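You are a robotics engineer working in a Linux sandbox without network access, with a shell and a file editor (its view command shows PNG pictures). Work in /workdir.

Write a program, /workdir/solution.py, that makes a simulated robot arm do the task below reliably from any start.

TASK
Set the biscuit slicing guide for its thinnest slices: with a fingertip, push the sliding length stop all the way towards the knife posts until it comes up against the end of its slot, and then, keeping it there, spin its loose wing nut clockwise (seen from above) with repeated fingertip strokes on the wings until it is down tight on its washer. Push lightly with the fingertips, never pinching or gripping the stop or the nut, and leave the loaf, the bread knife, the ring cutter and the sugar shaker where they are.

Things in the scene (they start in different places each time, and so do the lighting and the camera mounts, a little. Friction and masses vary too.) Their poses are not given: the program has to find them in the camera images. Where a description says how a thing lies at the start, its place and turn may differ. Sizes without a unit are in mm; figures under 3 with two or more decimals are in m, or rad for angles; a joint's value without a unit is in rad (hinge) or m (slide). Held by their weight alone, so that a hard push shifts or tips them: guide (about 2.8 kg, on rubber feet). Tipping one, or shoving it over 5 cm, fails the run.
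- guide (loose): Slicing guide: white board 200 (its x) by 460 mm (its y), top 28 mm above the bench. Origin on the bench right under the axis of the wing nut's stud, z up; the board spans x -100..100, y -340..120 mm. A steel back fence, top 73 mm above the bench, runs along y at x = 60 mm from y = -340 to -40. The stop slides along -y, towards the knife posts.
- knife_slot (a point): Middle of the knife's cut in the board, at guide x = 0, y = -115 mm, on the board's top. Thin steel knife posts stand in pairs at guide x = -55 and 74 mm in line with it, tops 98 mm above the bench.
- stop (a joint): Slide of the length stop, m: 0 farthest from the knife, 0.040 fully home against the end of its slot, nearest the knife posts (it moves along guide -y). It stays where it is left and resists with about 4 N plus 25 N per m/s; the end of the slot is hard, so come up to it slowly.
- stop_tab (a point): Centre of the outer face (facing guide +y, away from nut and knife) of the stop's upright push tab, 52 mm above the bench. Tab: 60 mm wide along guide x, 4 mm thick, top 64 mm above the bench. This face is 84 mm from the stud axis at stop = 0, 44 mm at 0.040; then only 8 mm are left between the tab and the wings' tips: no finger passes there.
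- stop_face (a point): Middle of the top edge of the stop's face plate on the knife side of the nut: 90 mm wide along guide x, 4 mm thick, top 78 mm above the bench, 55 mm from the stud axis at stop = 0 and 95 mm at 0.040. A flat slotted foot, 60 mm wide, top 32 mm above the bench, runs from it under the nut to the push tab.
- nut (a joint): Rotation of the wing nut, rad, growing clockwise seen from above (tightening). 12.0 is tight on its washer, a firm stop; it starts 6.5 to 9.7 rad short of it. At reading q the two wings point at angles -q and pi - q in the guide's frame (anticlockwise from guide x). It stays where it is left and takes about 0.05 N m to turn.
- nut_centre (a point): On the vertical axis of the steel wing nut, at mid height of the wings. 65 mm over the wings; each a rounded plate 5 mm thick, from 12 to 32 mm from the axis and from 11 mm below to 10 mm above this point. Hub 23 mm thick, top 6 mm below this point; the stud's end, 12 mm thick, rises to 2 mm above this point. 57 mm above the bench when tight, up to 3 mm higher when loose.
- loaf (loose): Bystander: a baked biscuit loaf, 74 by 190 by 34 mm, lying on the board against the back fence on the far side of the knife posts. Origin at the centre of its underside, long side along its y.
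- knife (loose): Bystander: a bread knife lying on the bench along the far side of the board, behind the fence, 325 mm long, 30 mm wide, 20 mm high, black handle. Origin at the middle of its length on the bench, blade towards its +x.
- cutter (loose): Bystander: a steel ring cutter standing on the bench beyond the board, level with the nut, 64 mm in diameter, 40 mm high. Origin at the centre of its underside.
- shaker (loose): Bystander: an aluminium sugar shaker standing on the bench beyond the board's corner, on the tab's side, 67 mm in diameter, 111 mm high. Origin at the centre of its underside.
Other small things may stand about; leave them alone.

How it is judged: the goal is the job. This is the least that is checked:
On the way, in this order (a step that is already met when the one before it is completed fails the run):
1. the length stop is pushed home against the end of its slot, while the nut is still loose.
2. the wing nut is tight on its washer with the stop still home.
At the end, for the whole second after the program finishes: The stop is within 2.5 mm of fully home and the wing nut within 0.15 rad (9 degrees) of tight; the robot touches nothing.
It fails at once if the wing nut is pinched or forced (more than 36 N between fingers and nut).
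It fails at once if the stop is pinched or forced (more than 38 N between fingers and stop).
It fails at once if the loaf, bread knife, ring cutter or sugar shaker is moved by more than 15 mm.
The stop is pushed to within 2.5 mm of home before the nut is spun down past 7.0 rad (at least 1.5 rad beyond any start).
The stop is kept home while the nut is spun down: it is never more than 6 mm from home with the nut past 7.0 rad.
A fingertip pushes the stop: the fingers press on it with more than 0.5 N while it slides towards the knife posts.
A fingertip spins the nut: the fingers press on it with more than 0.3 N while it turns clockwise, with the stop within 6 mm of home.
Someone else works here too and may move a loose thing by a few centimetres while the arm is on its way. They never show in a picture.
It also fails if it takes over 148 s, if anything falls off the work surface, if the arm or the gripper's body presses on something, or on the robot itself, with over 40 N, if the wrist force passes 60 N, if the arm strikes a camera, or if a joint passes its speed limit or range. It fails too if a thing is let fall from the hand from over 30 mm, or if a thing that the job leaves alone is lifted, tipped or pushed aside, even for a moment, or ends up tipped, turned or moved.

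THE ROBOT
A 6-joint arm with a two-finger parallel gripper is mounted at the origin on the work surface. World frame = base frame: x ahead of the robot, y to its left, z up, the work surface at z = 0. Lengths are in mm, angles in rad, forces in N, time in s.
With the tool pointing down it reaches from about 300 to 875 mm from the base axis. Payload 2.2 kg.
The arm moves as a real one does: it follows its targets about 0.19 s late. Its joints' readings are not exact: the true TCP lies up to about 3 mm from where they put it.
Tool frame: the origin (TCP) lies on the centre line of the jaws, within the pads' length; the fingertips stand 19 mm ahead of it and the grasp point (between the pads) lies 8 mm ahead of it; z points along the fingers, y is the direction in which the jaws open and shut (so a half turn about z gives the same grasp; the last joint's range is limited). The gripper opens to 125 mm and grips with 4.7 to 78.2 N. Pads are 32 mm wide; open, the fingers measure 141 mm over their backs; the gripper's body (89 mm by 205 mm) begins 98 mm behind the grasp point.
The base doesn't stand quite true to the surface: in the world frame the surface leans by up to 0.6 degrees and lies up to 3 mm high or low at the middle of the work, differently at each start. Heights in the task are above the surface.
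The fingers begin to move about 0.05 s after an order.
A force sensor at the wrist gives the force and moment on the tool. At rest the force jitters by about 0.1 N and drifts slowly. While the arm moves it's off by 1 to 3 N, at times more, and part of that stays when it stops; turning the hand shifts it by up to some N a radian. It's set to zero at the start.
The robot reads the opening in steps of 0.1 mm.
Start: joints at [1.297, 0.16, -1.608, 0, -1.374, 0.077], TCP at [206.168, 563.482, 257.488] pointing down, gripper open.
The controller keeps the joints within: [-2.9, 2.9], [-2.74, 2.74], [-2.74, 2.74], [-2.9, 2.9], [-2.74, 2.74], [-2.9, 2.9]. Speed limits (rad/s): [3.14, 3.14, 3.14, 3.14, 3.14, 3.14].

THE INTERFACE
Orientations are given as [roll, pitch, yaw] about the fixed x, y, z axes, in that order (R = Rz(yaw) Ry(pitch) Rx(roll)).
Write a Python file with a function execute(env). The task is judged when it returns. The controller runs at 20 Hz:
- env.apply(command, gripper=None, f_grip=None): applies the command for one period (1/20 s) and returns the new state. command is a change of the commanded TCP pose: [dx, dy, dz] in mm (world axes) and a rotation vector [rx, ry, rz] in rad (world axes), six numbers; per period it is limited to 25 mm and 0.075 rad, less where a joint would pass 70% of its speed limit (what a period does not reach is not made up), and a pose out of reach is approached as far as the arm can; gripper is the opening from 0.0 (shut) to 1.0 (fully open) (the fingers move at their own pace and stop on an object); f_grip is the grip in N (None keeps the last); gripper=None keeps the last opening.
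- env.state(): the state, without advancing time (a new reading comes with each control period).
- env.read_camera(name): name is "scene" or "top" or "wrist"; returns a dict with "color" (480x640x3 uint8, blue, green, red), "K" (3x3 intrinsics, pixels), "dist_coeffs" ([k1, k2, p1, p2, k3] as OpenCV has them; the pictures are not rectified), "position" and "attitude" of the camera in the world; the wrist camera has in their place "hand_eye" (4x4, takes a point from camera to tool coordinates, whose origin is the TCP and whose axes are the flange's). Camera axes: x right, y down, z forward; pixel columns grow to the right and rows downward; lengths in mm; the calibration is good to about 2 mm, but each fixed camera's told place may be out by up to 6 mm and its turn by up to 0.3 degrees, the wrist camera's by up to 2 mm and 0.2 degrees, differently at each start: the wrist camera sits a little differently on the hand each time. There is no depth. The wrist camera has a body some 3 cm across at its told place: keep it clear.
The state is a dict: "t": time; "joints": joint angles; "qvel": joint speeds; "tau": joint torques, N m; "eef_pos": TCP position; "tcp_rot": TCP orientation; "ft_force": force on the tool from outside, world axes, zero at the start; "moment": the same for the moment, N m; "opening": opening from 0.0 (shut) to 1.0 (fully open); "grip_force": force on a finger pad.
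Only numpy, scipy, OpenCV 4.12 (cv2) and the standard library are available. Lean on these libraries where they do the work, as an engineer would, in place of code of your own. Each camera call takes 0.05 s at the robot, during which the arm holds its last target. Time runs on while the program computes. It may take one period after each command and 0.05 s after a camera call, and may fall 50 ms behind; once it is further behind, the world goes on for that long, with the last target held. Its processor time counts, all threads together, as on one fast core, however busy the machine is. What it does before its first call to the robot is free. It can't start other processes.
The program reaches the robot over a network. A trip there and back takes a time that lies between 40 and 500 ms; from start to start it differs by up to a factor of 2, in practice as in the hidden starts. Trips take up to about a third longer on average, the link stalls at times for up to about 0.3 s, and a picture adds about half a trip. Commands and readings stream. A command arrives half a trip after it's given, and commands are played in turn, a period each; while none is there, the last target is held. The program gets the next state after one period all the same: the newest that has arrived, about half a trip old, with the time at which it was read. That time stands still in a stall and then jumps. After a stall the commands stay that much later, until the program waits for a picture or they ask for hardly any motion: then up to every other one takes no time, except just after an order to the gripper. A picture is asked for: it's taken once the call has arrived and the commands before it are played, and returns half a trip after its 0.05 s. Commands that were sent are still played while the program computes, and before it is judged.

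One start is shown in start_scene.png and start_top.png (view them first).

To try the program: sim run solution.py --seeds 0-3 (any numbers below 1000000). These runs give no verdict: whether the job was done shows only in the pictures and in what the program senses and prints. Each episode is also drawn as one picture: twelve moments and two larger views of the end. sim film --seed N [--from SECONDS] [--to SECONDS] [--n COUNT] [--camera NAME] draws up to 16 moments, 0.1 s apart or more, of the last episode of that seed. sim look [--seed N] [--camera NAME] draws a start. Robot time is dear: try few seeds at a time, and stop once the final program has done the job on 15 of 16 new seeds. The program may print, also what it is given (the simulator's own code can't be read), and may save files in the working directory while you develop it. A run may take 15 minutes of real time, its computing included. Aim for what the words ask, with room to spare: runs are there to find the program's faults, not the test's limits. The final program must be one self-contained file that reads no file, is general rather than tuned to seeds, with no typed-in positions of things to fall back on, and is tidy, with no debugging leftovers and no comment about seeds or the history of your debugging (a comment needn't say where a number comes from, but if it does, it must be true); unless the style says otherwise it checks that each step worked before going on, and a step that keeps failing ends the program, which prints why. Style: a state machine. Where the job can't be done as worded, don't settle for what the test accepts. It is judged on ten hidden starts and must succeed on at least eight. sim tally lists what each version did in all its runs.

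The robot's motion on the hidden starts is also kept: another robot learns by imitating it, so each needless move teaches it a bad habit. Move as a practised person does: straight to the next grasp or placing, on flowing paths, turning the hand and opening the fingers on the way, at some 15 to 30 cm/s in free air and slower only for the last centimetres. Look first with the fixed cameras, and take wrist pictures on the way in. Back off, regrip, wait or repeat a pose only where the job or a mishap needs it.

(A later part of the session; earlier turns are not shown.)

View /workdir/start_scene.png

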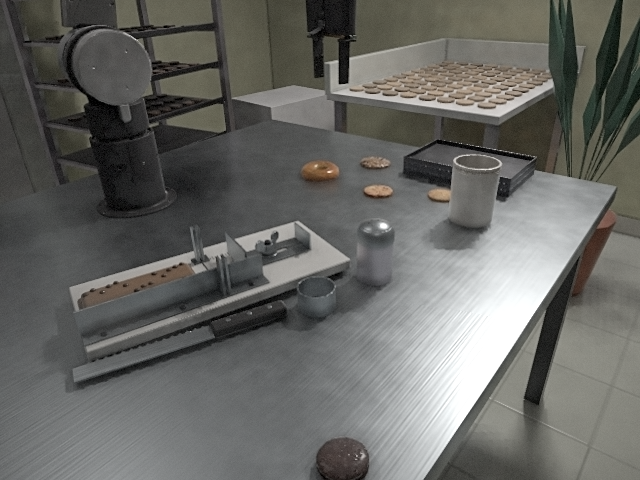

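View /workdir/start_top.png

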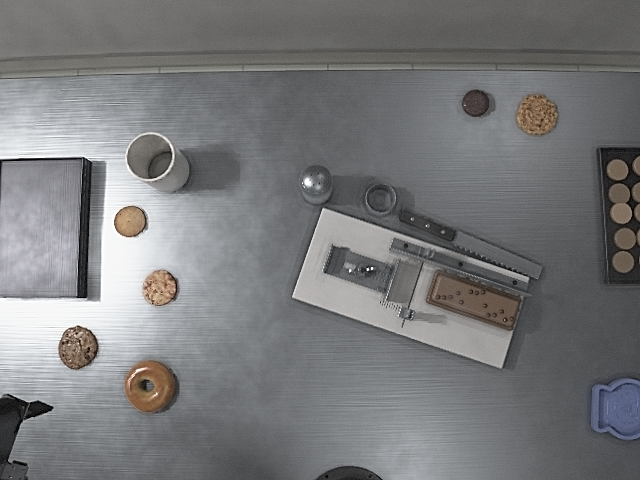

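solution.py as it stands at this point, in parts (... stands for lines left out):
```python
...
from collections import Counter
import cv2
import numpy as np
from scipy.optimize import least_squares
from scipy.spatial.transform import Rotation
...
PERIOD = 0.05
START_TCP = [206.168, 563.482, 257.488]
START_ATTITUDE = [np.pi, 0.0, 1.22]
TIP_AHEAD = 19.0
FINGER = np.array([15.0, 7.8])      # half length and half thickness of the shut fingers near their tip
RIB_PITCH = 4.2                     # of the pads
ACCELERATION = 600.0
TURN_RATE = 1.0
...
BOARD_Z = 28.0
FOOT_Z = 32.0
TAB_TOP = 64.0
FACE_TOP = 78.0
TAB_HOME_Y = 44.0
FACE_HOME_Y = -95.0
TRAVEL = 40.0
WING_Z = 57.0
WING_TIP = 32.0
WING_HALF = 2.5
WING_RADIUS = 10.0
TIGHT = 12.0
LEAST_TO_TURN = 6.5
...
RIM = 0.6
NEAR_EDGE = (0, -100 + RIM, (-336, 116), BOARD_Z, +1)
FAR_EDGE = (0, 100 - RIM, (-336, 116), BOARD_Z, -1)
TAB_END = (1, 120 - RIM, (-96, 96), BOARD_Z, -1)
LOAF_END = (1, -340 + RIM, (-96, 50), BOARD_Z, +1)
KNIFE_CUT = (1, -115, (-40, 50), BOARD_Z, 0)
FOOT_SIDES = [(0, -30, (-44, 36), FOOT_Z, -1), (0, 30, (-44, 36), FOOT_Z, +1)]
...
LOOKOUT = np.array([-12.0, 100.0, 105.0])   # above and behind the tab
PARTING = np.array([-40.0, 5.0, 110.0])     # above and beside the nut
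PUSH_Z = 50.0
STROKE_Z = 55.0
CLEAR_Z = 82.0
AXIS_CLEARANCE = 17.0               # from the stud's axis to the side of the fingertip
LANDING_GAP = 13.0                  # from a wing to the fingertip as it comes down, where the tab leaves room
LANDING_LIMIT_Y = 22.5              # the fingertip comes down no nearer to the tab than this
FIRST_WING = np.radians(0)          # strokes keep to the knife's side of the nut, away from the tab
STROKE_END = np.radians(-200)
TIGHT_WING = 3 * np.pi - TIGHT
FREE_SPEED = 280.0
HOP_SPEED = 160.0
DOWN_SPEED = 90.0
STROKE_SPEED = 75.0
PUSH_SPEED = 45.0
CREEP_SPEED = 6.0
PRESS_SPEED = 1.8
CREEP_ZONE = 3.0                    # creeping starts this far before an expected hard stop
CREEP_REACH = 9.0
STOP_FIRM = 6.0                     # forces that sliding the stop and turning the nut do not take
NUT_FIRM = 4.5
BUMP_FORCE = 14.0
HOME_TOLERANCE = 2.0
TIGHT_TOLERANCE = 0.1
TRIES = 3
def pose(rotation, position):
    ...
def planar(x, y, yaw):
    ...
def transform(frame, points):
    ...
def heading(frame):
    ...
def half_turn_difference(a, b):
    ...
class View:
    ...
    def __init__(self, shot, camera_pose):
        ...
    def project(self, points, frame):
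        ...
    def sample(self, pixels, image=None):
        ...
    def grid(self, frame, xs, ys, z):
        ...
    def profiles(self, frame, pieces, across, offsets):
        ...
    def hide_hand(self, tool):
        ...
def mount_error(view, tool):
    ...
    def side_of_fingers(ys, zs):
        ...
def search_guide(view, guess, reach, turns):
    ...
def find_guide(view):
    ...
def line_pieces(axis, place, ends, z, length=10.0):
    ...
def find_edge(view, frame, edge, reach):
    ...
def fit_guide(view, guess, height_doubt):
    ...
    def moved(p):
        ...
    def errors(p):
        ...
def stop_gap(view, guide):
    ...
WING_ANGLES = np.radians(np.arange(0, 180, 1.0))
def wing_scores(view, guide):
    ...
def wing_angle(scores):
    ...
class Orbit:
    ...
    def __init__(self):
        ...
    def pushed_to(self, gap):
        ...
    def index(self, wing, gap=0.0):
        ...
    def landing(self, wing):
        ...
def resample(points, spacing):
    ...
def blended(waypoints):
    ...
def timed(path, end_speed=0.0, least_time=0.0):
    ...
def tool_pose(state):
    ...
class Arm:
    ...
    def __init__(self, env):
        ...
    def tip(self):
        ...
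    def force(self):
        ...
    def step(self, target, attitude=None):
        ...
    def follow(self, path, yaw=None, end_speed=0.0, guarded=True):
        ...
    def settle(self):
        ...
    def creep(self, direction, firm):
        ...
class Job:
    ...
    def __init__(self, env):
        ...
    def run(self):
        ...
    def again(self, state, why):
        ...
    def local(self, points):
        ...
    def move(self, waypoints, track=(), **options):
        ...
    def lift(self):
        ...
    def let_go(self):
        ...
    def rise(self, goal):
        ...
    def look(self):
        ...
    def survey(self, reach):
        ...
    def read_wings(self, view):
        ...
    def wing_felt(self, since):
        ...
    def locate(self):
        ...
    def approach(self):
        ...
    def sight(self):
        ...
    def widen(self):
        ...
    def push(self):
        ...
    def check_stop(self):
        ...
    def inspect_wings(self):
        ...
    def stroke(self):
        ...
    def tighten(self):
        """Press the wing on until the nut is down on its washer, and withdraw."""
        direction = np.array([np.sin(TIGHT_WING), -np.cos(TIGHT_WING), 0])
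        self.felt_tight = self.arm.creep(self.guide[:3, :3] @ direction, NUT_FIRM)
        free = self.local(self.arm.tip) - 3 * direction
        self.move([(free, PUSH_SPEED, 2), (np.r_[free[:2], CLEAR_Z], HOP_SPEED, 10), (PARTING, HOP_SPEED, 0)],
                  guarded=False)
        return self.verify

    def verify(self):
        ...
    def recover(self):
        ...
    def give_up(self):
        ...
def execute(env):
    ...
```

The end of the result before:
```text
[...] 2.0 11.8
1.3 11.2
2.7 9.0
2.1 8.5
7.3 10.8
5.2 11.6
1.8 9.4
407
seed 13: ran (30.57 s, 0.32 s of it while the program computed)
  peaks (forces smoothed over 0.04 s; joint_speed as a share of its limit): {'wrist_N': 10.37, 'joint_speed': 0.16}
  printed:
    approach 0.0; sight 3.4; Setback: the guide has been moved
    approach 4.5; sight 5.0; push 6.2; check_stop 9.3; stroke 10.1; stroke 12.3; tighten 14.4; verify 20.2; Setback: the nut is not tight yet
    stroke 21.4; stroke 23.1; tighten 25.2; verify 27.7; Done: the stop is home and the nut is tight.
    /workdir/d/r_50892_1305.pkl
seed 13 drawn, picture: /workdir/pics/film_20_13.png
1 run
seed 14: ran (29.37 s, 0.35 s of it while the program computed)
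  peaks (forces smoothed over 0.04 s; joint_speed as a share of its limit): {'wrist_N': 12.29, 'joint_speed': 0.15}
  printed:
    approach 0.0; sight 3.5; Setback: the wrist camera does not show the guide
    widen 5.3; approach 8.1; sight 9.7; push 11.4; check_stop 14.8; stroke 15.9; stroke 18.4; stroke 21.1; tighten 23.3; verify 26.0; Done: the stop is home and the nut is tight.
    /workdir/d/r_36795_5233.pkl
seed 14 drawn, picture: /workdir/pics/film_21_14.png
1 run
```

```bash
cd /workdir; python3 - <<'E'
from solution import *
import pickle,glob,os
np.set_printoptions(precision=1,suppress=True,linewidth=200)
for f in sorted(glob.glob('d/r_*'),key=os.path.getmtime)[-10:-2]:
    G,m,sh,log=pickle.load(open(f,'rb'));z=sh[1]['state']['ft_force'];k1,k2=sh[1]['k'],sh[2]['k']
    V=np.array([(s['ft_force']-z)@G[:3,:3] for c,s in log]);F=np.linalg.norm(V,axis=1)
    k=k2+F[k2:].argmax();j=k1+F[k1:k2].argmax()
    print(f,'push',V[j],'after pic',F[k2:k2+6],'max',k-k2,len(F)-k,V[k],transform(np.linalg.inv(G)@tool_pose(log[k][1]),[0,0,19]),'strokes',F[k2+12:-75].max().round(1))
E
```

```bash
cd /workdir; sed -n '1,75p;290,620p' solution.py
```

```text
d/r_44576_1724.pkl push [-3.3  8.1  1.2] after pic [8.8 8.7 8.7 8.8 8.9 8.7] max 12 196 [ 0.6  8.5 -8.5] [ 1.1 52.2 50.6] strokes 12.0
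d/r_47367_3765.pkl push [-1.7  8.1  0.8] after pic [7.8 7.8 7.7 7.7 7.6 7.8] max 13 196 [ 1.1  8.1 -8.5] [ 0.9 52.5 51.2] strokes 11.8
d/r_42857_889.pkl push [-2.5  7.7 -3.9] after pic [8.6 8.7 8.5 8.6 8.4 8.4] max 15 192 [ 0.1  7.4 -8.4] [ 0.7 51.6 51.2] strokes 11.2
d/r_44671_3657.pkl push [-0.5  7.4 -4.9] after pic [7.6 7.5 7.8 7.7 7.8 7.7] max 193 23 [ 2.3 -9.1  1.9] [ -4.  -22.5  56.6] strokes 9.0
d/r_45611_3188.pkl push [-0.3  8.1  4. ] after pic [8.5 8.5 8.5 8.4 8.5 8.5] max 192 15 [ 2.1 -5.5 -6.4] [ -3.9 -22.3  61.3] strokes 7.0
d/r_43961_2409.pkl push [-3.7  9.  -4.6] after pic [8.4 8.2 8.3 8.3 8.1 8.1] max 13 192 [ 0.7  7.3 -7.9] [ 0.4 52.2 51.6] strokes 10.8
d/r_48269_1375.pkl push [-0.5  6.4  1.7] after pic [7.3 7.4 7.2 7.3 7.  7.1] max 11 241 [ 2.2  8.1 -8. ] [ 1.3 52.2 50.8] strokes 10.9
d/r_44901_4064.pkl push [-1.8  8.  -1.7] after pic [6.9 6.9 6.9 7.  6.9 6.8] max 15 243 [ 1.2  6.5 -6.7] [ 0.5 51.8 49.9] strokes 9.4
```

```text
"""Push the slicing guide's stop home, then spin its wing nut tight with fingertip strokes.

The fingers stay shut and act as one fingertip, its long side along the guide's x.
Lengths are in mm, angles in rad, forces in N. Paths are those of the fingertip, in the guide's frame.
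"""
from collections import Counter

import cv2
import numpy as np
from scipy.optimize import least_squares
from scipy.spatial.transform import Rotation

# The robot.
PERIOD = 0.05
START_TCP = [206.168, 563.482, 257.488]
START_ATTITUDE = [np.pi, 0.0, 1.22]
TIP_AHEAD = 19.0
FINGER = np.array([15.0, 7.8])      # half length and half thickness of the shut fingers near their tip
RIB_PITCH = 4.2                     # of the pads
ACCELERATION = 600.0
TURN_RATE = 1.0

# The guide.
BOARD_Z = 28.0
FOOT_Z = 32.0
TAB_TOP = 64.0
FACE_TOP = 78.0
TAB_HOME_Y = 44.0
FACE_HOME_Y = -95.0
TRAVEL = 40.0
WING_Z = 57.0
WING_TIP = 32.0
WING_HALF = 2.5
WING_RADIUS = 10.0
TIGHT = 12.0
LEAST_TO_TURN = 6.5
# Fixed straight edges: the axis across the edge, the place on that axis, the extent along the
# other axis, the height, and the sign of the brightness step (0 for a thin dark line).
# The board's rounded rim makes it look a little smaller than it is.
RIM = 0.6
NEAR_EDGE = (0, -100 + RIM, (-336, 116), BOARD_Z, +1)
FAR_EDGE = (0, 100 - RIM, (-336, 116), BOARD_Z, -1)
TAB_END = (1, 120 - RIM, (-96, 96), BOARD_Z, -1)
LOAF_END = (1, -340 + RIM, (-96, 50), BOARD_Z, +1)
KNIFE_CUT = (1, -115, (-40, 50), BOARD_Z, 0)
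FOOT_SIDES = [(0, -30, (-44, 36), FOOT_Z, -1), (0, 30, (-44, 36), FOOT_Z, +1)]

# The plan.
LOOKOUT = np.array([-12.0, 100.0, 105.0])   # above and behind the tab
PARTING = np.array([-40.0, 5.0, 110.0])     # above and beside the nut
PUSH_Z = 50.0
STROKE_Z = 55.0
CLEAR_Z = 82.0
AXIS_CLEARANCE = 17.0               # from the stud's axis to the side of the fingertip
LANDING_GAP = 13.0                  # from a wing to the fingertip as it comes down, where the tab leaves room
LANDING_LIMIT_Y = 22.5              # the fingertip comes down no nearer to the tab than this
FIRST_WING = np.radians(0)          # strokes keep to the knife's side of the nut, away from the tab
STROKE_END = np.radians(-200)
TIGHT_WING = 3 * np.pi - TIGHT
FREE_SPEED = 280.0
HOP_SPEED = 160.0
DOWN_SPEED = 90.0
STROKE_SPEED = 75.0
PUSH_SPEED = 45.0
CREEP_SPEED = 6.0
PRESS_SPEED = 1.8
CREEP_ZONE = 3.0                    # creeping starts this far before an expected hard stop
CREEP_REACH = 9.0
STOP_FIRM = 6.0                     # forces that sliding the stop and turning the nut do not take
NUT_FIRM = 4.5
BUMP_FORCE = 14.0
HOME_TOLERANCE = 2.0
TIGHT_TOLERANCE = 0.1
TRIES = 3

    """How well the outlines of the two wings show at each of WING_ANGLES (up to 1)."""
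    smooth = cv2.GaussianBlur(view.light, (0, 0), 0.7)
    slope = np.dstack([cv2.Scharr(smooth, -1, 1, 0), cv2.Scharr(smooth, -1, 0, 1)]) / 32
    slope -= cv2.blur(slope, (41, 1))       # drops the foot's brush marks, which run along the rows
    arc = np.radians(np.arange(-70, 150, 6.0))
    outward = np.stack([np.cos(arc), 0 * arc, np.sin(arc)], -1)
    eye = transform(np.linalg.inv(guide), view.pose[:3, 3])
    spins = Rotation.from_euler("z", np.r_[WING_ANGLES, WING_ANGLES + np.pi][:, None]).as_matrix().transpose(0, 2, 1)
    scores = []
    for height in WING_Z + np.array([-1.0, 0.5, 2.0, 3.5]):
        total = weight = 0
        for side in (-1, 1):
            points = (WING_RADIUS * outward + [WING_TIP - WING_RADIUS, side * WING_HALF, height]) @ spins
            sight = eye - points
            facing = ((outward @ spins * sight).sum(-1) > 0) | (side * (spins[:, None, 1] * sight).sum(-1) > 0)
            pixels = view.project(points, guide)
            tangent = np.gradient(pixels, axis=1)
            tangent /= np.linalg.norm(tangent, axis=-1, keepdims=True) + 1e-6
            gradient = view.sample(pixels, slope)
            power = (gradient ** 2).sum(-1)
            match = (power - 2 * (gradient * tangent).sum(-1) ** 2) / (power + 0.02 ** 2)
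            seen = facing * view.sample(pixels, view.clear)
            total = total + (match * seen).sum(1).reshape(2, -1).sum(0)
            weight = weight + seen.sum(1).reshape(2, -1).sum(0)
        scores.append(total / np.maximum(weight, 1))
    return np.max(scores, axis=0)


def wing_angle(scores):
    """The wings' angle in [0, pi), or None if no angle stands out."""
    angle = WING_ANGLES[scores.argmax()]
    rival = scores[np.abs(half_turn_difference(WING_ANGLES, angle)) > np.radians(15)].max()
    return angle if scores.max() > max(0.22, rival + 0.08) else None


# ---------------------------------------------------------------- paths

class Orbit:
    """The fingertip's clockwise track round the knife's side of the stud, at a constant clearance."""

    def __init__(self):
        turns = np.radians(np.arange(89.5, -240, -1.0))
        directions = np.c_[np.cos(turns), np.sin(turns)]
        track = np.sign(directions) * FINGER + AXIS_CLEARANCE * directions
        track = resample(track, 0.25)
        self.points = np.c_[track, np.full(len(track), STROKE_Z)]
        corners = FINGER * np.array([(1, 1), (-1, 1), (-1, -1), (1, -1), (1, 1)])
        outline = (track[:, None] + resample(corners, 0.5)) @ [1, 1j]
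        centre = track @ [1, 1j]
        self.radii = np.abs(outline)
        self.bearings = np.unwrap(np.angle(centre))[:, None] + np.angle(outline / centre[:, None])

    def pushed_to(self, gap):
        """For each point of the track, the angle of a wing that stands `gap` ahead of the fingertip."""
        touched = self.bearings - np.arcsin((WING_HALF + gap) / self.radii)
        return np.where(self.radii < WING_TIP + gap, touched, np.inf).min(1)

    def index(self, wing, gap=0.0):
        """Where on the track the fingertip is `gap` behind a wing that points at the angle `wing`."""
        return int(np.argmax(self.pushed_to(gap) <= wing))

    def landing(self, wing):
        """Where on the track to come down behind a wing."""
        return max(self.index(wing, LANDING_GAP), int(np.argmax(self.points[:, 1] <= LANDING_LIMIT_Y)))


def resample(points, spacing):
    distance = np.r_[0, np.cumsum(np.linalg.norm(np.diff(points, axis=0), axis=1))]
    places = np.linspace(0, distance[-1], max(2, int(distance[-1] / spacing) + 1))
    return np.stack([np.interp(places, distance, column) for column in points.T], -1)


def blended(waypoints):
    """Dense (x, y, z, speed) points through (position, speed on the way there, corner size) waypoints."""
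    u = np.linspace(0, 1, 12)[:, None]
    places = [np.asarray(w[0], float) for w in waypoints]
    rows = [np.r_[places[0], waypoints[1][1]]]
    for i in range(1, len(places)):
        _, speed, corner = waypoints[i]
        last = i == len(places) - 1
        if last or not corner:
            rows += [np.r_[places[i], speed], np.r_[places[i], waypoints[i if last else i + 1][1]]]
            continue
        legs = [places[k] - places[i] for k in (i - 1, i + 1)]
        before, after = (leg * min(0.5, corner / (np.linalg.norm(leg) + 1e-9)) for leg in legs)
        curve = places[i] + (1 - u) ** 2 * before + u ** 2 * after
        rows += list(np.c_[curve, speed + u * (waypoints[i + 1][1] - speed)])
    return np.array(rows)


def timed(path, end_speed=0.0, least_time=0.0):
    """Positions, one per period, along (x, y, z, speed) points, within the acceleration limit."""
    distance = np.r_[0, np.cumsum(np.linalg.norm(np.diff(path[:, :3], axis=0), axis=1) + 1e-6)]
    s, ds = np.linspace(0, distance[-1], max(5, int(distance[-1] / 0.5)), retstep=True)
    dense = np.stack([np.interp(s, distance, column) for column in path.T], -1)
    bend = np.linalg.norm(np.gradient(np.gradient(dense[:, :3], ds, axis=0), ds, axis=0), axis=1)
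    square = np.minimum(dense[:, 3] ** 2, 2 * ACCELERATION / (bend + 1e-9))
    square[0], square[-1] = 0.0, end_speed ** 2
    ramp = 2 * ACCELERATION * s
    square = np.minimum.accumulate(square - ramp) + ramp
    square = np.minimum.accumulate((square + ramp)[::-1])[::-1] - ramp
    speed = np.sqrt(np.maximum(square, 0))
    time = np.r_[0, np.cumsum(2 * ds / (speed[1:] + speed[:-1]))]
    ticks = np.linspace(0, time[-1], int(np.ceil(max(time[-1], least_time) / PERIOD)) + 1)[1:]
    return np.stack([np.interp(ticks, time, column) for column in dense[:, :3].T], -1)


# ---------------------------------------------------------------- the arm

def tool_pose(state):
    return pose(Rotation.from_euler("xyz", state["tcp_rot"]), state["eef_pos"])


class Arm:
    """Streams fingertip targets in world coordinates, with the fingers shut."""

    def __init__(self, env):
        self.env = env
        self.state = env.state()
        self.attitude = Rotation.from_euler("xyz", START_ATTITUDE)
        self.target = START_TCP + self.attitude.apply([0, 0, TIP_AHEAD])
        self.zero = np.zeros(3)
        self.trace = []         # time, fingertip position and force of every reading

    @property
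    def tip(self):
        return transform(tool_pose(self.state), [0, 0, TIP_AHEAD])

    @property
    def force(self):
        return self.state["ft_force"] - self.zero

    def step(self, target, attitude=None):
        attitude = self.attitude if attitude is None else attitude
        ahead = [0, 0, TIP_AHEAD]
        shift = target - attitude.apply(ahead) - self.target + self.attitude.apply(ahead)
        turn = (attitude * self.attitude.inv()).as_rotvec()
        self.state = self.env.apply(np.r_[shift, turn], gripper=0.0, f_grip=20.0)
        self.target, self.attitude = target, attitude
        self.trace.append(np.r_[self.state["t"], self.tip, self.force])

    def follow(self, path, yaw=None, end_speed=0.0, guarded=True):
        """Run along a path, turning to `yaw` on the way. False if cut short by a bump."""
        first = self.attitude
        last = first if yaw is None else Rotation.from_euler("xyz", [np.pi, 0, yaw])
        turn = (last * first.inv()).as_rotvec()
        targets = timed(path, end_speed, np.linalg.norm(turn) / TURN_RATE * 1.5)
        for i, target in enumerate(targets, 1):
            u = i / len(targets)
            self.step(target, Rotation.from_rotvec(turn * u * u * (3 - 2 * u)) * first)
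            if guarded and np.linalg.norm(self.force) > BUMP_FORCE:
                return False
        return True

    def settle(self):
        """Hold until the arm has come to its target; a lasting offset is a step it could not make."""
        for tick in range(50):
            self.step(self.target)
            if tick >= 5 and np.linalg.norm(self.tip - self.target) < 2.5:
                return
        self.target = self.tip

    def creep(self, direction, firm):
        """Come up to a hard stop expected CREEP_ZONE ahead. Returns whether it was felt.

        It is felt when the fingertip stands still against more than `firm` N. The readings come late and
        the guide slides easily, so the target slows further where the stop is expected.
        """
        start, first = self.target, len(self.trace)
        near = CREEP_ZONE + 0.5
        advances = np.r_[np.arange(0, near, CREEP_SPEED * PERIOD)[1:],
                         np.arange(near, CREEP_REACH, PRESS_SPEED * PERIOD), np.full(25, CREEP_REACH)]
        for advance in advances:
            self.step(start + advance * direction)
            trace = np.array(self.trace[first:])
            earlier = trace[trace[:, 0] <= trace[-1, 0] - 0.24]
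            still = len(earlier) > 0 and np.linalg.norm(self.tip - earlier[-1, 1:4]) < 0.25
            if still and -self.force @ direction > firm:
                return True
        return False


# ---------------------------------------------------------------- the job

class Job:
    """The state machine: each state is a method that returns the next one, or None at the end."""

    def __init__(self, env):
        self.orbit = Orbit()
        self.env = env
        self.arm = Arm(env)
        self.guide = None               # the guide's pose in the world
        self.stop_home = False
        self.felt_tight = False
        self.evidence = []              # wing scores from the pictures since the nut last turned
        self.wing = None                # angle of the wing to be stroked next
        self.to_turn = LEAST_TO_TURN    # the least that is left to turn the nut
        self.setbacks = Counter()

    def run(self):
        state = self.locate
        while state is not None:
            state = state()

    def again(self, state, why):
        """Go on with `state` after a setback, unless that setback keeps coming."""
        self.setbacks[why] += 1
        if self.setbacks[why] >= TRIES:
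            print(f"Giving up: {why}")
            return self.give_up
        print(f"Setback: {why}")
        return state

    def local(self, points):
        return transform(np.linalg.inv(self.guide), points)

    def move(self, waypoints, track=(), **options):
        """Go from the present target through waypoints, and then along a track at stroking speed."""
        path = blended([(self.local(self.arm.target), 0, 0)] + waypoints)
        path = np.vstack([path] + [np.r_[point, STROKE_SPEED] for point in track])
        path[:, :3] = transform(self.guide, path[:, :3])
        return self.arm.follow(path, heading(self.guide), **options)

    def lift(self):
        """The waypoint that takes the fingertip up, leaning away from the tab or wing it is at; none if it is up."""
        x, y, z = self.local(self.arm.target)
        return [([x, y + np.copysign(3, y - TAB_HOME_Y), CLEAR_Z], HOP_SPEED, 10)] if z < CLEAR_Z - 1 else []

    def let_go(self):
        """Take the target back to where the fingertip is, which takes the load off whatever it touches."""
        self.move([(self.local(self.arm.tip), HOP_SPEED, 0)], guarded=False)

    def rise(self, goal):
        self.move(self.lift() + [(goal, HOP_SPEED, 0)], guarded=False)

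    def look(self):
        """A wrist picture; the arm must be at rest."""
        shot = self.env.read_camera("wrist")
        self.arm.state = self.env.state()
        tool = tool_pose(self.arm.state)
        view = View(shot, tool @ shot["hand_eye"])
        view.pose[:3, 3] += tool[:3, :3] @ mount_error(view, tool)
        view.hide_hand(tool)
        return view

    def survey(self, reach):
        """Come to rest in free air and find the guide afresh. Returns the picture and the guide's pose or None."""
        self.arm.settle()
        view = self.look()
        self.arm.zero = self.arm.state["ft_force"]
        _, rough = search_guide(view, self.guide, reach, np.radians(np.arange(-20, 20.1, 2.5)))
        return view, fit_guide(view, rough, height_doubt=4.0)

    def read_wings(self, view):
        """Add a picture to the evidence on the wings and plan from it. Returns whether their angle is clear."""
        self.evidence.append(wing_scores(view, self.guide))
        angle = wing_angle(np.mean(self.evidence, axis=0))
        if angle is None:
            return False
        self.wing = FIRST_WING - (FIRST_WING - angle) % np.pi
        # The angle gives the turn that is left only up to half turns: take the least it can be.
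        least = max(self.to_turn - 0.1, -TIGHT_TOLERANCE)
        self.to_turn = least + (angle - TIGHT_WING - least) % np.pi
        return True

    def wing_felt(self, since):
        """Whether the readings so far of the present stroke show a wing's drag; True while they are too few."""
        trace = np.array(self.arm.trace[since:])
        tips, forces = self.local(trace[:, 1:4]), trace[:, 4:] @ self.guide[:3, :3]
        aloft = np.flatnonzero(tips[:, 2] > CLEAR_Z - 5)
        if not len(aloft):
            return True
        places = np.linalg.norm(tips[:, None] - self.orbit.points, axis=2).argmin(1)
        pushing = (np.arange(len(tips)) > aloft[-1]) & (places > self.orbit.index(self.wing, -2.0))
        pushing &= tips[:, 2] < STROKE_Z + 3
        if pushing.sum() < 6:
            return True
        wings = self.orbit.pushed_to(0.0)[places[pushing]]
        push = forces[pushing] - forces[aloft].mean(0)
        return np.mean(push[:, 1] * np.cos(wings) - push[:, 0] * np.sin(wings)) > 0.3

    # The states.

    def locate(self):
        shot = self.env.read_camera("top")
        self.guide = find_guide(View(shot, pose(Rotation.from_euler("xyz", shot["attitude"]), shot["position"])))
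        if self.guide is None:
            return self.again(self.locate, "the top camera does not show the guide")
        return self.approach

    def approach(self):
        """Arc over whatever stands on the bench, down to the lookout behind the tab."""
        start = self.local(self.arm.target)
        over = LOOKOUT + 0.15 * (start - LOOKOUT)
        over[2] = max(over[2], start[2] - 25)
        self.move([(over, FREE_SPEED, 200), (LOOKOUT, FREE_SPEED, 0)], guarded=False)
        return self.sight

    def sight(self):
        view, guide = self.survey(reach=70)
        if guide is None:
            return self.again(self.widen, "the wrist camera does not show the guide")
        shift = np.linalg.norm(transform(guide, LOOKOUT) - self.arm.target)
        self.guide = guide
        if shift > 25:
            return self.again(self.approach, "the guide has been moved")
        self.evidence = []
        wings_clear = self.read_wings(view)
        if not self.stop_home:
            return self.push
        return self.stroke if wings_clear else self.inspect_wings

    def widen(self):
        """Look for a lost guide from higher up."""
        self.move([(LOOKOUT + [-30, -40, 110], HOP_SPEED, 0)], guarded=False)
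        _, guide = self.survey(reach=130)
        if guide is not None:
            self.guide = guide
        return self.approach

    def push(self):
        """Come down behind the tab and slide the stop up to the end of its slot."""
        home = TAB_HOME_Y + FINGER[1]
        behind = home + TRAVEL + 8
        if not self.move([([0, behind, TAB_TOP + 15], HOP_SPEED, 10), ([0, behind, PUSH_Z], DOWN_SPEED, 8),
                          ([0, home + CREEP_ZONE, PUSH_Z], PUSH_SPEED, 0)], end_speed=CREEP_SPEED):
            return self.again(self.recover, "the fingertip bumped into something at the stop")
        if not self.arm.creep(-self.guide[:3, 1], STOP_FIRM):
            return self.again(self.recover, "the end of the slot was not felt")
        return self.check_stop
```

```bash
cd /workdir; python3 - <<'E'
s=open('solution.py').read()
def rep(a,b):
    global s
    assert s.count(a)==1,a
    s=s.replace(a,b)
rep('''        """The waypoint that takes the fingertip up, leaning away from the tab or wing it is at; none if it is up."""
        x, y, z = self.local(self.arm.target)
        return [([x, y + np.copysign(3, y - TAB_HOME_Y), CLEAR_Z], HOP_SPEED, 10)] if z < CLEAR_Z - 1 else []
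''','''        """Waypoints that take the fingertip off the tab or wing it is at and then up; none if it is up."""
        x, y, z = self.local(self.arm.target)
        if z > CLEAR_Z - 1:
            return []
        y += np.copysign(BACK_OFF, y - TAB_HOME_Y)
        return [([x, y, z], DOWN_SPEED, 3), ([x, y, CLEAR_Z], HOP_SPEED, 10)]
''')
rep('''"""Take the target back to where the fingertip is, which takes the load off whatever it touches."""''','''"""Ease off by taking the target back to where the fingertip is."""''')
rep("self.local(self.arm.tip) - 3 * direction","self.local(self.arm.tip) - BACK_OFF * direction")
rep("(free, PUSH_SPEED, 2)","(free, PUSH_SPEED, 3)")
rep("FIRST_WING = np","BACK_OFF = 6.0                      # off the tab or a wing before rising, so as not to drag on it\nFIRST_WING = np")
rep('''    def sight(self):
''','''    def sight(self):
        """Find the guide and the wings from close by."""
''')
rep('''    def locate(self):
''','''    def locate(self):
        """Find the guide with the top camera."""
''')
open('solution.py','w').write(s)
E
sed -n '/def check_stop/,$p' solution.py; sim run solution.py --seeds 100-107
```

```text
    def check_stop(self):
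        """Ease off, with the fingertip still at the tab, and see that the stop is home."""
        self.let_go()
        view = self.look()
        guide = fit_guide(view, self.guide, height_doubt=0.1)
        if guide is None:
            return self.again(self.recover, "the guide is not where it was")
        self.guide = guide
        self.stop_home = self.local(self.arm.tip)[1] - FINGER[1] - TAB_HOME_Y < HOME_TOLERANCE
        if not self.stop_home:
            return self.again(self.recover, "the stop is not home")
        return self.stroke if self.read_wings(view) else self.inspect_wings

    def inspect_wings(self):
        """Look at unclear wings from another side."""
        self.rise(PARTING + [0, 25 * len(self.evidence), 0])
        view, guide = self.survey(reach=20)
        if guide is None:
            return self.again(self.recover, "the guide is not where it was")
        self.guide = guide
        if self.read_wings(view):
            return self.stroke
        return self.again(self.inspect_wings, "the wings' angle is unclear")

    def stroke(self):
        """Hop to just behind a wing and sweep it round, in the last stroke to just short of tight."""
        last = self.to_turn < self.wing - STROKE_END
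        end = self.orbit.index(TIGHT_WING, CREEP_ZONE) if last else self.orbit.index(STROKE_END)
        start = self.orbit.landing(self.wing)
        track = self.orbit.points[start:end + 1]
        self.to_turn = 0.0 if last else self.to_turn - (self.wing - STROKE_END)
        since = len(self.arm.trace)
        lead_in = 16        # points of the track that the descent blends into
        hop = self.lift() + [(np.r_[track[0, :2], CLEAR_Z], HOP_SPEED, 10), (track[0], DOWN_SPEED, 4),
                             (track[lead_in], STROKE_SPEED, 0)]
        if not self.move(hop, track[lead_in + 1:], end_speed=CREEP_SPEED if last else 0.0):
            return self.again(self.recover, "the fingertip bumped into something at the nut")
        if last:
            return self.tighten
        if not self.wing_felt(since):
            return self.again(self.recover, "no wing was felt in a stroke")
        self.wing = STROKE_END + np.pi
        return self.stroke

    def tighten(self):
        """Press the wing on until the nut is down on its washer, and withdraw."""
        direction = np.array([np.sin(TIGHT_WING), -np.cos(TIGHT_WING), 0])
        self.felt_tight = self.arm.creep(self.guide[:3, :3] @ direction, NUT_FIRM)
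        free = self.local(self.arm.tip) - BACK_OFF * direction
        self.move([(free, PUSH_SPEED, 3), (np.r_[free[:2], CLEAR_Z], HOP_SPEED, 10), (PARTING, HOP_SPEED, 0)],
                  guarded=False)
        return self.verify

    def verify(self):
        """See that the stop is home and that the wings stand at the tight angle."""
        view, guide = self.survey(reach=20)
        if guide is None:
            return self.again(self.recover, "the guide is not where it was")
        self.guide, self.evidence = guide, []
        self.stop_home = stop_gap(view, guide) < HOME_TOLERANCE
        if not self.stop_home:
            return self.again(self.recover, "the stop is not home")
        if not self.read_wings(view):
            return self.again(self.inspect_wings, "the wings' angle is unclear")
        if not self.felt_tight or self.to_turn > TIGHT_TOLERANCE:
            return self.again(self.stroke, "the nut is not tight yet")
        print("Done: the stop is home and the nut is tight.")
        return None

    def recover(self):
        """Let go of whatever the fingertip is on and start over from the lookout."""
        self.let_go()
        self.rise(LOOKOUT)
        return self.sight

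    def give_up(self):
        """End with the fingertip clear of the guide."""
        if self.guide is not None:
            self.let_go()
            self.rise(np.r_[self.local(self.arm.target)[:2], PARTING[2]])
        return None


def execute(env):
    Job(env).run()
seed 100: ran (23.28 s, 0.14 s of it while the program computed)
  peaks (forces smoothed over 0.04 s; joint_speed as a share of its limit): {'wrist_N': 10.44, 'joint_speed': 0.15}
  printed:
    Done: the stop is home and the nut is tight.
seed 101: ran (22.72 s, 0.14 s of it while the program computed)
  peaks (forces smoothed over 0.04 s; joint_speed as a share of its limit): {'wrist_N': 11.77, 'joint_speed': 0.15}
  printed:
    Done: the stop is home and the nut is tight.
seed 102: ran (22.82 s, 0.15 s of it while the program computed)
  peaks (forces smoothed over 0.04 s; joint_speed as a share of its limit): {'wrist_N': 11.9, 'joint_speed': 0.15}
  printed:
    Done: the stop is home and the nut is tight.
seed 103: ran (26.22 s, 0.08 s of it while the program computed)
  peaks (forces smoothed over 0.04 s; joint_speed as a share of its limit): {'wrist_N': 10.27, 'joint_speed': 0.18}
  printed:
    Done: the stop is home and the nut is tight.
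seed 104: ran (21.07 s, 0.12 s of it while the program computed)
  peaks (forces smoothed over 0.04 s; joint_speed as a share of its limit): {'wrist_N': 9.54, 'joint_speed': 0.16}
  printed:
    Done: the stop is home and the nut is tight.
seed 105: ran (48.25 s, 0.34 s of it while the program computed)
  peaks (forces smoothed over 0.04 s; joint_speed as a share of its limit): {'wrist_N': 8.59, 'joint_speed': 0.16}
  printed:
    Setback: the stop is not home
    Setback: the stop is not home
    Giving up: the stop is not home
seed 106: ran (25.02 s, 0.16 s of it while the program computed)
  peaks (forces smoothed over 0.04 s; joint_speed as a share of its limit): {'wrist_N': 8.75, 'joint_speed': 0.19}
  printed:
    Done: the stop is home and the nut is tight.
seed 107: ran (24.67 s, 0.17 s of it while the program computed)
  peaks (forces smoothed over 0.04 s; joint_speed as a share of its limit): {'wrist_N': 11.23, 'joint_speed': 0.14}
  printed:
    Done: the stop is home and the nut is tight.
seed 100 drawn, picture: /workdir/pics/film_29_100.png
seed 101 drawn, picture: /workdir/pics/film_29_101.png
seed 102 drawn, picture: /workdir/pics/film_29_102.png
seed 103 drawn, picture: /workdir/pics/film_29_103.png
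seed 104 drawn, picture: /workdir/pics/film_29_104.png
seed 105 drawn, picture: /workdir/pics/film_29_105.png
seed 106 drawn, picture: /workdir/pics/film_29_106.png
seed 107 drawn, picture: /workdir/pics/film_29_107.png
8 run
```

View /workdir/pics/film_29_105.png

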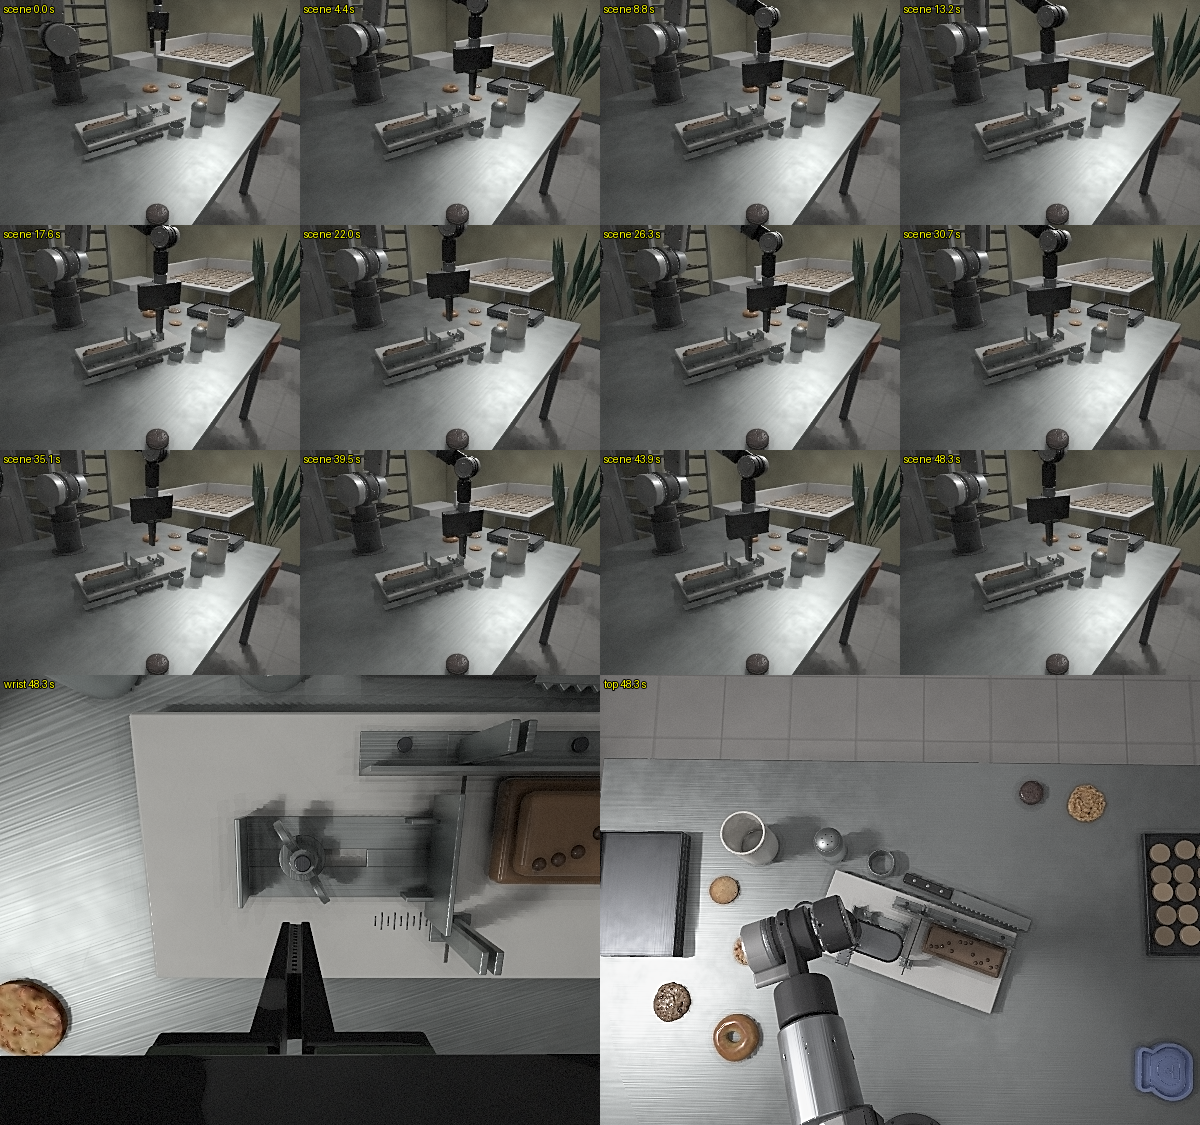

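```bash
cd /workdir; (cat solution.py wrap.py; echo "TRIES=1") > dev.py; sim run dev.py --seeds 105 | grep -v drawn
cat > ts.py <<'E'
from solution import *
import pickle,glob,os
np.set_printoptions(precision=2,suppress=True,linewidth=200)
T=[];V=[]
for f in sorted(glob.glob('d/r_*'),key=os.path.getmtime):
    G,m,sh,log=pickle.load(open(f,'rb'));c=sh[-1]
    t=tool_pose(c['state']);v=View(c,t@c['hand_eye']);v.pose[:3,3]+=t[:3,:3]@mount_error(v,t);v.hide_hand(t)
    _,g=search_guide(v,G,20,np.radians([-2,0,2]));g=fit_guide(v,g,4);V.append((v,g))
    print(f,stop_gap(v,g));row=[]
    for y,z in((44,64),(-95,78),(-45,32)):
        im=v.sample(v.grid(g,np.arange(50,-50,-.5),np.arange(y+15,y-15,-.15),z),c['color'])
        im=(255*(im/255.)**0.7).astype(np.uint8);im[::5,[100]]=(0,0,255);row.append(im)
    T.append(np.hstack(row))
while len(T)%3:T.append(T[0]*0)
cv2.imwrite('m.png',np.vstack([np.hstack(T[i:i+3]) for i in range(0,len(T),3)]))
pickle.dump(V,open('d/V.pkl','wb'))
E
python3 ts.py
```

View /workdir/m.png

```text
seed 105: ran (23.86 s, 0.23 s of it while the program computed)
  peaks (forces smoothed over 0.04 s; joint_speed as a share of its limit): {'wrist_N': 8.81, 'joint_speed': 0.16}
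  printed:
    Giving up: the stop is not home
    /workdir/d/r_44896_3522.pkl
1 run
d/r_45517_1086.pkl 0.5
d/r_44968_2478.pkl 0.75
d/r_44763_2884.pkl 0.25
d/r_44763_2954.pkl 0.25
d/r_48329_1189.pkl 1.0
d/r_44576_1724.pkl 0.75
d/r_47367_3765.pkl 0.75
d/r_42857_889.pkl -2.5
d/r_44671_3657.pkl -0.5
d/r_45611_3188.pkl 0.25
d/r_43961_2409.pkl 0.5
d/r_48269_1375.pkl 1.0
d/r_44901_4064.pkl 0.25
d/r_50892_1305.pkl 0.25
d/r_36795_5233.pkl 0.75
d/r_44896_3522.pkl 0.75
```

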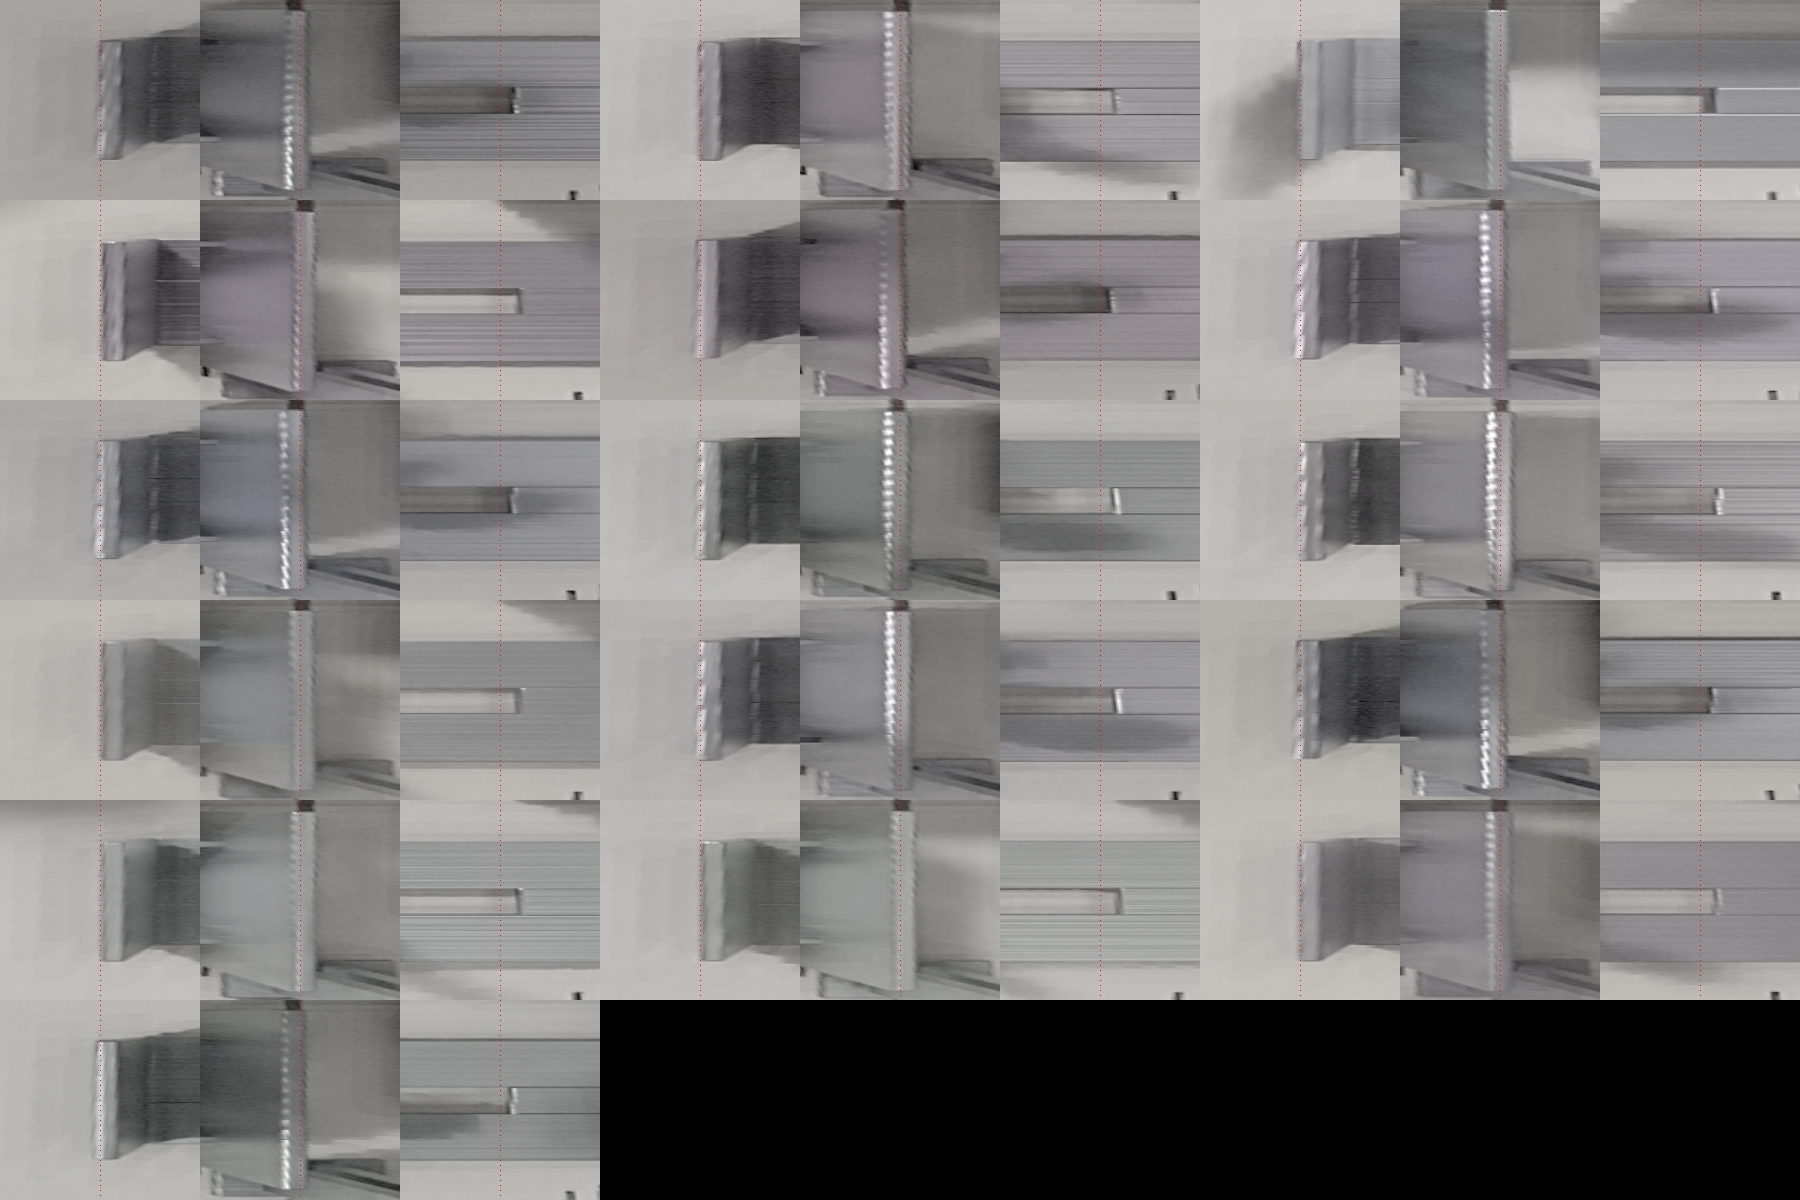

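```bash
cd /workdir; cat > ts2.py <<'E'
from solution import *
import pickle
np.set_printoptions(precision=2,suppress=True,linewidth=250)
V=pickle.load(open('d/V.pkl','rb'))
gaps=np.arange(-5,45,.25)
for v,g in V:
    light,_=v.profiles(g,line_pieces(1,44,(-28,28),64,7.),np.eye(3)[1],gaps)
    e=np.median(np.abs(light[:,4:]-light[:,:-4]),0)
    print(e[6:40:2],'| outside max',e[32:].max().round(3))
print(gaps[2:][6:40:2])
v,g=V[-1]
for d in (-.3,-.2,-.1,0,.1,.2,.3): print(d,stop_gap(v,g@planar(0,d,0)))
E
python3 ts2.py
```

```text
[0.49 0.31 0.1  0.07 0.14 0.12 0.06 0.14 0.09 0.03 0.01 0.01 0.   0.01 0.01 0.01 0.03] | outside max 0.038
[0.71 0.53 0.03 0.1  0.05 0.05 0.2  0.33 0.12 0.01 0.02 0.01 0.   0.   0.   0.01 0.01] | outside max 0.032
[0.09 0.24 0.11 0.02 0.02 0.18 0.29 0.21 0.05 0.06 0.02 0.01 0.01 0.02 0.04 0.03 0.03] | outside max 0.064
[0.46 0.06 0.13 0.19 0.24 0.41 0.63 0.17 0.01 0.02 0.01 0.01 0.   0.   0.01 0.02 0.01] | outside max 0.03
[0.4  0.67 0.38 0.11 0.19 0.16 0.16 0.17 0.1  0.07 0.01 0.01 0.01 0.   0.01 0.01 0.01] | outside max 0.032
[0.47 0.58 0.21 0.04 0.15 0.3  0.14 0.23 0.09 0.04 0.01 0.   0.   0.   0.01 0.01 0.02] | outside max 0.03
[0.51 0.54 0.16 0.04 0.13 0.37 0.09 0.19 0.08 0.05 0.01 0.   0.   0.01 0.01 0.01 0.02] | outside max 0.031
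[0.67 0.5  0.11 0.04 0.28 0.29 0.11 0.11 0.04 0.04 0.   0.01 0.   0.   0.   0.01 0.02] | outside max 0.03
[0.47 0.02 0.12 0.08 0.41 0.3  0.09 0.03 0.03 0.01 0.01 0.01 0.   0.01 0.01 0.02 0.02] | outside max 0.033
[0.25 0.08 0.02 0.1  0.16 0.17 0.44 0.2  0.01 0.02 0.01 0.01 0.   0.01 0.01 0.01 0.02] | outside max 0.025
[0.54 0.28 0.07 0.04 0.31 0.38 0.07 0.18 0.01 0.04 0.01 0.01 0.   0.   0.01 0.01 0.02] | outside max 0.034
[0.54 0.58 0.14 0.09 0.09 0.27 0.11 0.09 0.16 0.05 0.01 0.01 0.01 0.01 0.01 0.01 0.01] | outside max 0.033
[0.38 0.07 0.02 0.03 0.14 0.07 0.3  0.15 0.01 0.02 0.01 0.01 0.   0.01 0.01 0.01 0.01] | outside max 0.032
[0.28 0.06 0.01 0.1  0.2  0.07 0.36 0.2  0.02 0.02 0.01 0.   0.   0.01 0.01 0.02 0.02] | outside max 0.035
[0.33 0.36 0.16 0.02 0.05 0.05 0.14 0.24 0.1  0.   0.02 0.01 0.   0.   0.01 0.01 0.01] | outside max 0.031
[0.25 0.76 0.53 0.04 0.17 0.42 0.08 0.32 0.11 0.11 0.04 0.   0.01 0.   0.   0.01 0.01] | outside max 0.031
[-3.  -2.5 -2.  -1.5 -1.  -0.5  0.   0.5  1.   1.5  2.   2.5  3.   3.5  4.   4.5  5. ]
-0.3 1.0
-0.2 1.0
-0.1 1.0
0 0.75
0.1 0.75
0.2 0.5
0.3 0.5
```

```bash
cd /workdir; cat > ts3.py <<'E'
from solution import *
import pickle,glob,os
np.set_printoptions(precision=2,suppress=True,linewidth=250)
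V=pickle.load(open('d/V.pkl','rb'))
for (v,g),f in zip(V,sorted(glob.glob('d/r_*'),key=os.path.getmtime)):
    G,m,sh,log=pickle.load(open(f,'rb'));D=np.linalg.inv(g)@G
    print(D[:3,3],Rotation.from_matrix(D[:3,:3]).as_rotvec()*100,stop_gap(v,G),'tilt',g[2,:2]*100,G[2,:2]*100,[np.median((b-a)[:,e[0]]) for e in (NEAR_EDGE,FAR_EDGE,TAB_END,KNIFE_CUT) for a,b in [find_edge(v,G,e,3)]],len(a))
for e in (TAB_END,KNIFE_CUT):
    a,b=find_edge(v,G,e,7);print((b-a)[:,1])
E
python3 ts3.py 2>&1 | sed 's/np.float64//g'
```

```text
Traceback (most recent call last):
  File "/workdir/ts3.py", line 7, in <module>
    print(D[:3,3],Rotation.from_matrix(D[:3,:3]).as_rotvec()*100,stop_gap(v,G),'tilt',g[2,:2]*100,G[2,:2]*100,[np.median((b-a)[:,e[0]]) for e in (NEAR_EDGE,FAR_EDGE,TAB_END,KNIFE_CUT) for a,b in [find_edge(v,G,e,3)]],len(a))
                                                                                                                                                                                                                             ^
NameError: name 'a' is not defined
```

```bash
cd /workdir; sed -i 's/,len(a))/)/' ts3.py; python3 ts3.py 2>&1 | sed 's/np.float64//g'
```

```text
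numpy/_core/fromnumeric.py:3860: RuntimeWarning: Mean of empty slice.
  return _methods._mean(a, axis=axis, dtype=dtype,
numpy/_core/_methods.py:144: RuntimeWarning: invalid value encountered in scalar divide
  ret = ret.dtype.type(ret / rcount)
[0.36 0.08 0.05] [-0.41  0.37  0.05] 0.25 tilt [0.4  0.64] [0.03 0.23] [(0.0), (-0.5), (0.25), (-2.25)]
[ 0.48 -3.69 -0.18] [-0.1   0.16  0.  ] 4.5 tilt [1.13 0.35] [0.97 0.26] [(-0.5), (-0.5), (3.0), (2.0)]
[-0.99  0.05 -0.04] [-0.11  0.01  0.  ] 0.25 tilt [0.   0.66] [-0.01  0.56] [(1.0), (1.0), (0.0), (-1.0)]
[ 0.49 -3.4   0.01] [-0.08  0.01 -0.01] 3.75 tilt [0.23 0.65] [0.22 0.57] [(-0.5), (-0.5), (3.0), (0.5)]
[ 0.42 -3.72 -0.1 ] [-0.07  0.23  0.04] 4.5 tilt [0.51 0.27] [0.28 0.19] [(-0.25), (-0.5), (3.0), (3.0)]
[-0.01  0.06 -0.1 ] [-0.07  0.15  0.03] 0.5 tilt [ 0.41 -0.12] [ 0.26 -0.2 ] [(0.0), (0.0), (0.0), (-1.25)]
[ 0.01  0.08 -0.13] [-0.02  0.22 -0.  ] 0.75 tilt [ 0.7  -0.27] [ 0.47 -0.29] [(0.0), (0.0), (0.0), (-1.0)]
[-0.05  0.18 -0.21] [-0.16  0.15  0.  ] 0.25 tilt [0.51 0.76] [0.36 0.6 ] [(0.0), (0.0), (0.0), (-2.75)]
[ 0.03  0.05 -0.06] [-0.12 -0.11 -0.04] -1.0 tilt [0.19 0.76] [0.3  0.63] [(0.0), (0.0), (0.0), (-3.0)]
[ 0.02 -0.01  0.05] [-0.01 -0.14 -0.01] 0.25 tilt [-0.02 -0.09] [ 0.12 -0.1 ] [(0.0), (0.0), (0.0), (-3.0)]
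[ 0.01  0.02 -0.04] [-0.04  0.1   0.01] 0.5 tilt [ 0.75 -0.29] [ 0.65 -0.33] [(0.0), (0.0), (0.0), (-2.75)]
[-0.01  0.07 -0.16] [-0.11  0.18  0.03] 0.75 tilt [0.42 0.42] [0.23 0.31] [(0.0), (0.0), (0.25), (-1.0)]
[ 0.01 -0.02  0.01] [ 0.01  0.09 -0.01] 0.25 tilt [ 0.37 -0.3 ] [ 0.27 -0.3 ] [(0.0), (0.0), (0.0), (-3.0)]
[0.   0.07 0.04] [-0.07 -0.17  0.01] 0.25 tilt [-0.03  0.32] [0.13 0.25] [(0.0), (0.0), (0.0), (1.0)]
[-0.04  0.14 -0.26] [-0.09  0.11  0.  ] 0.5 tilt [ 0.49 -0.09] [ 0.38 -0.18] [(0.0), (0.0), (0.0), (-2.75)]
[ 0.   21.73 -0.31] [ 0.01  0.41 -0.02] 39.0 tilt [ 0.38 -0.32] [-0.03 -0.31] [(0.0), (0.0), (nan), (0.0)]
[]
[-1.75  0.75 -1.75  0.    0.   -0.25  0.5   0.75 -2.  ]
```

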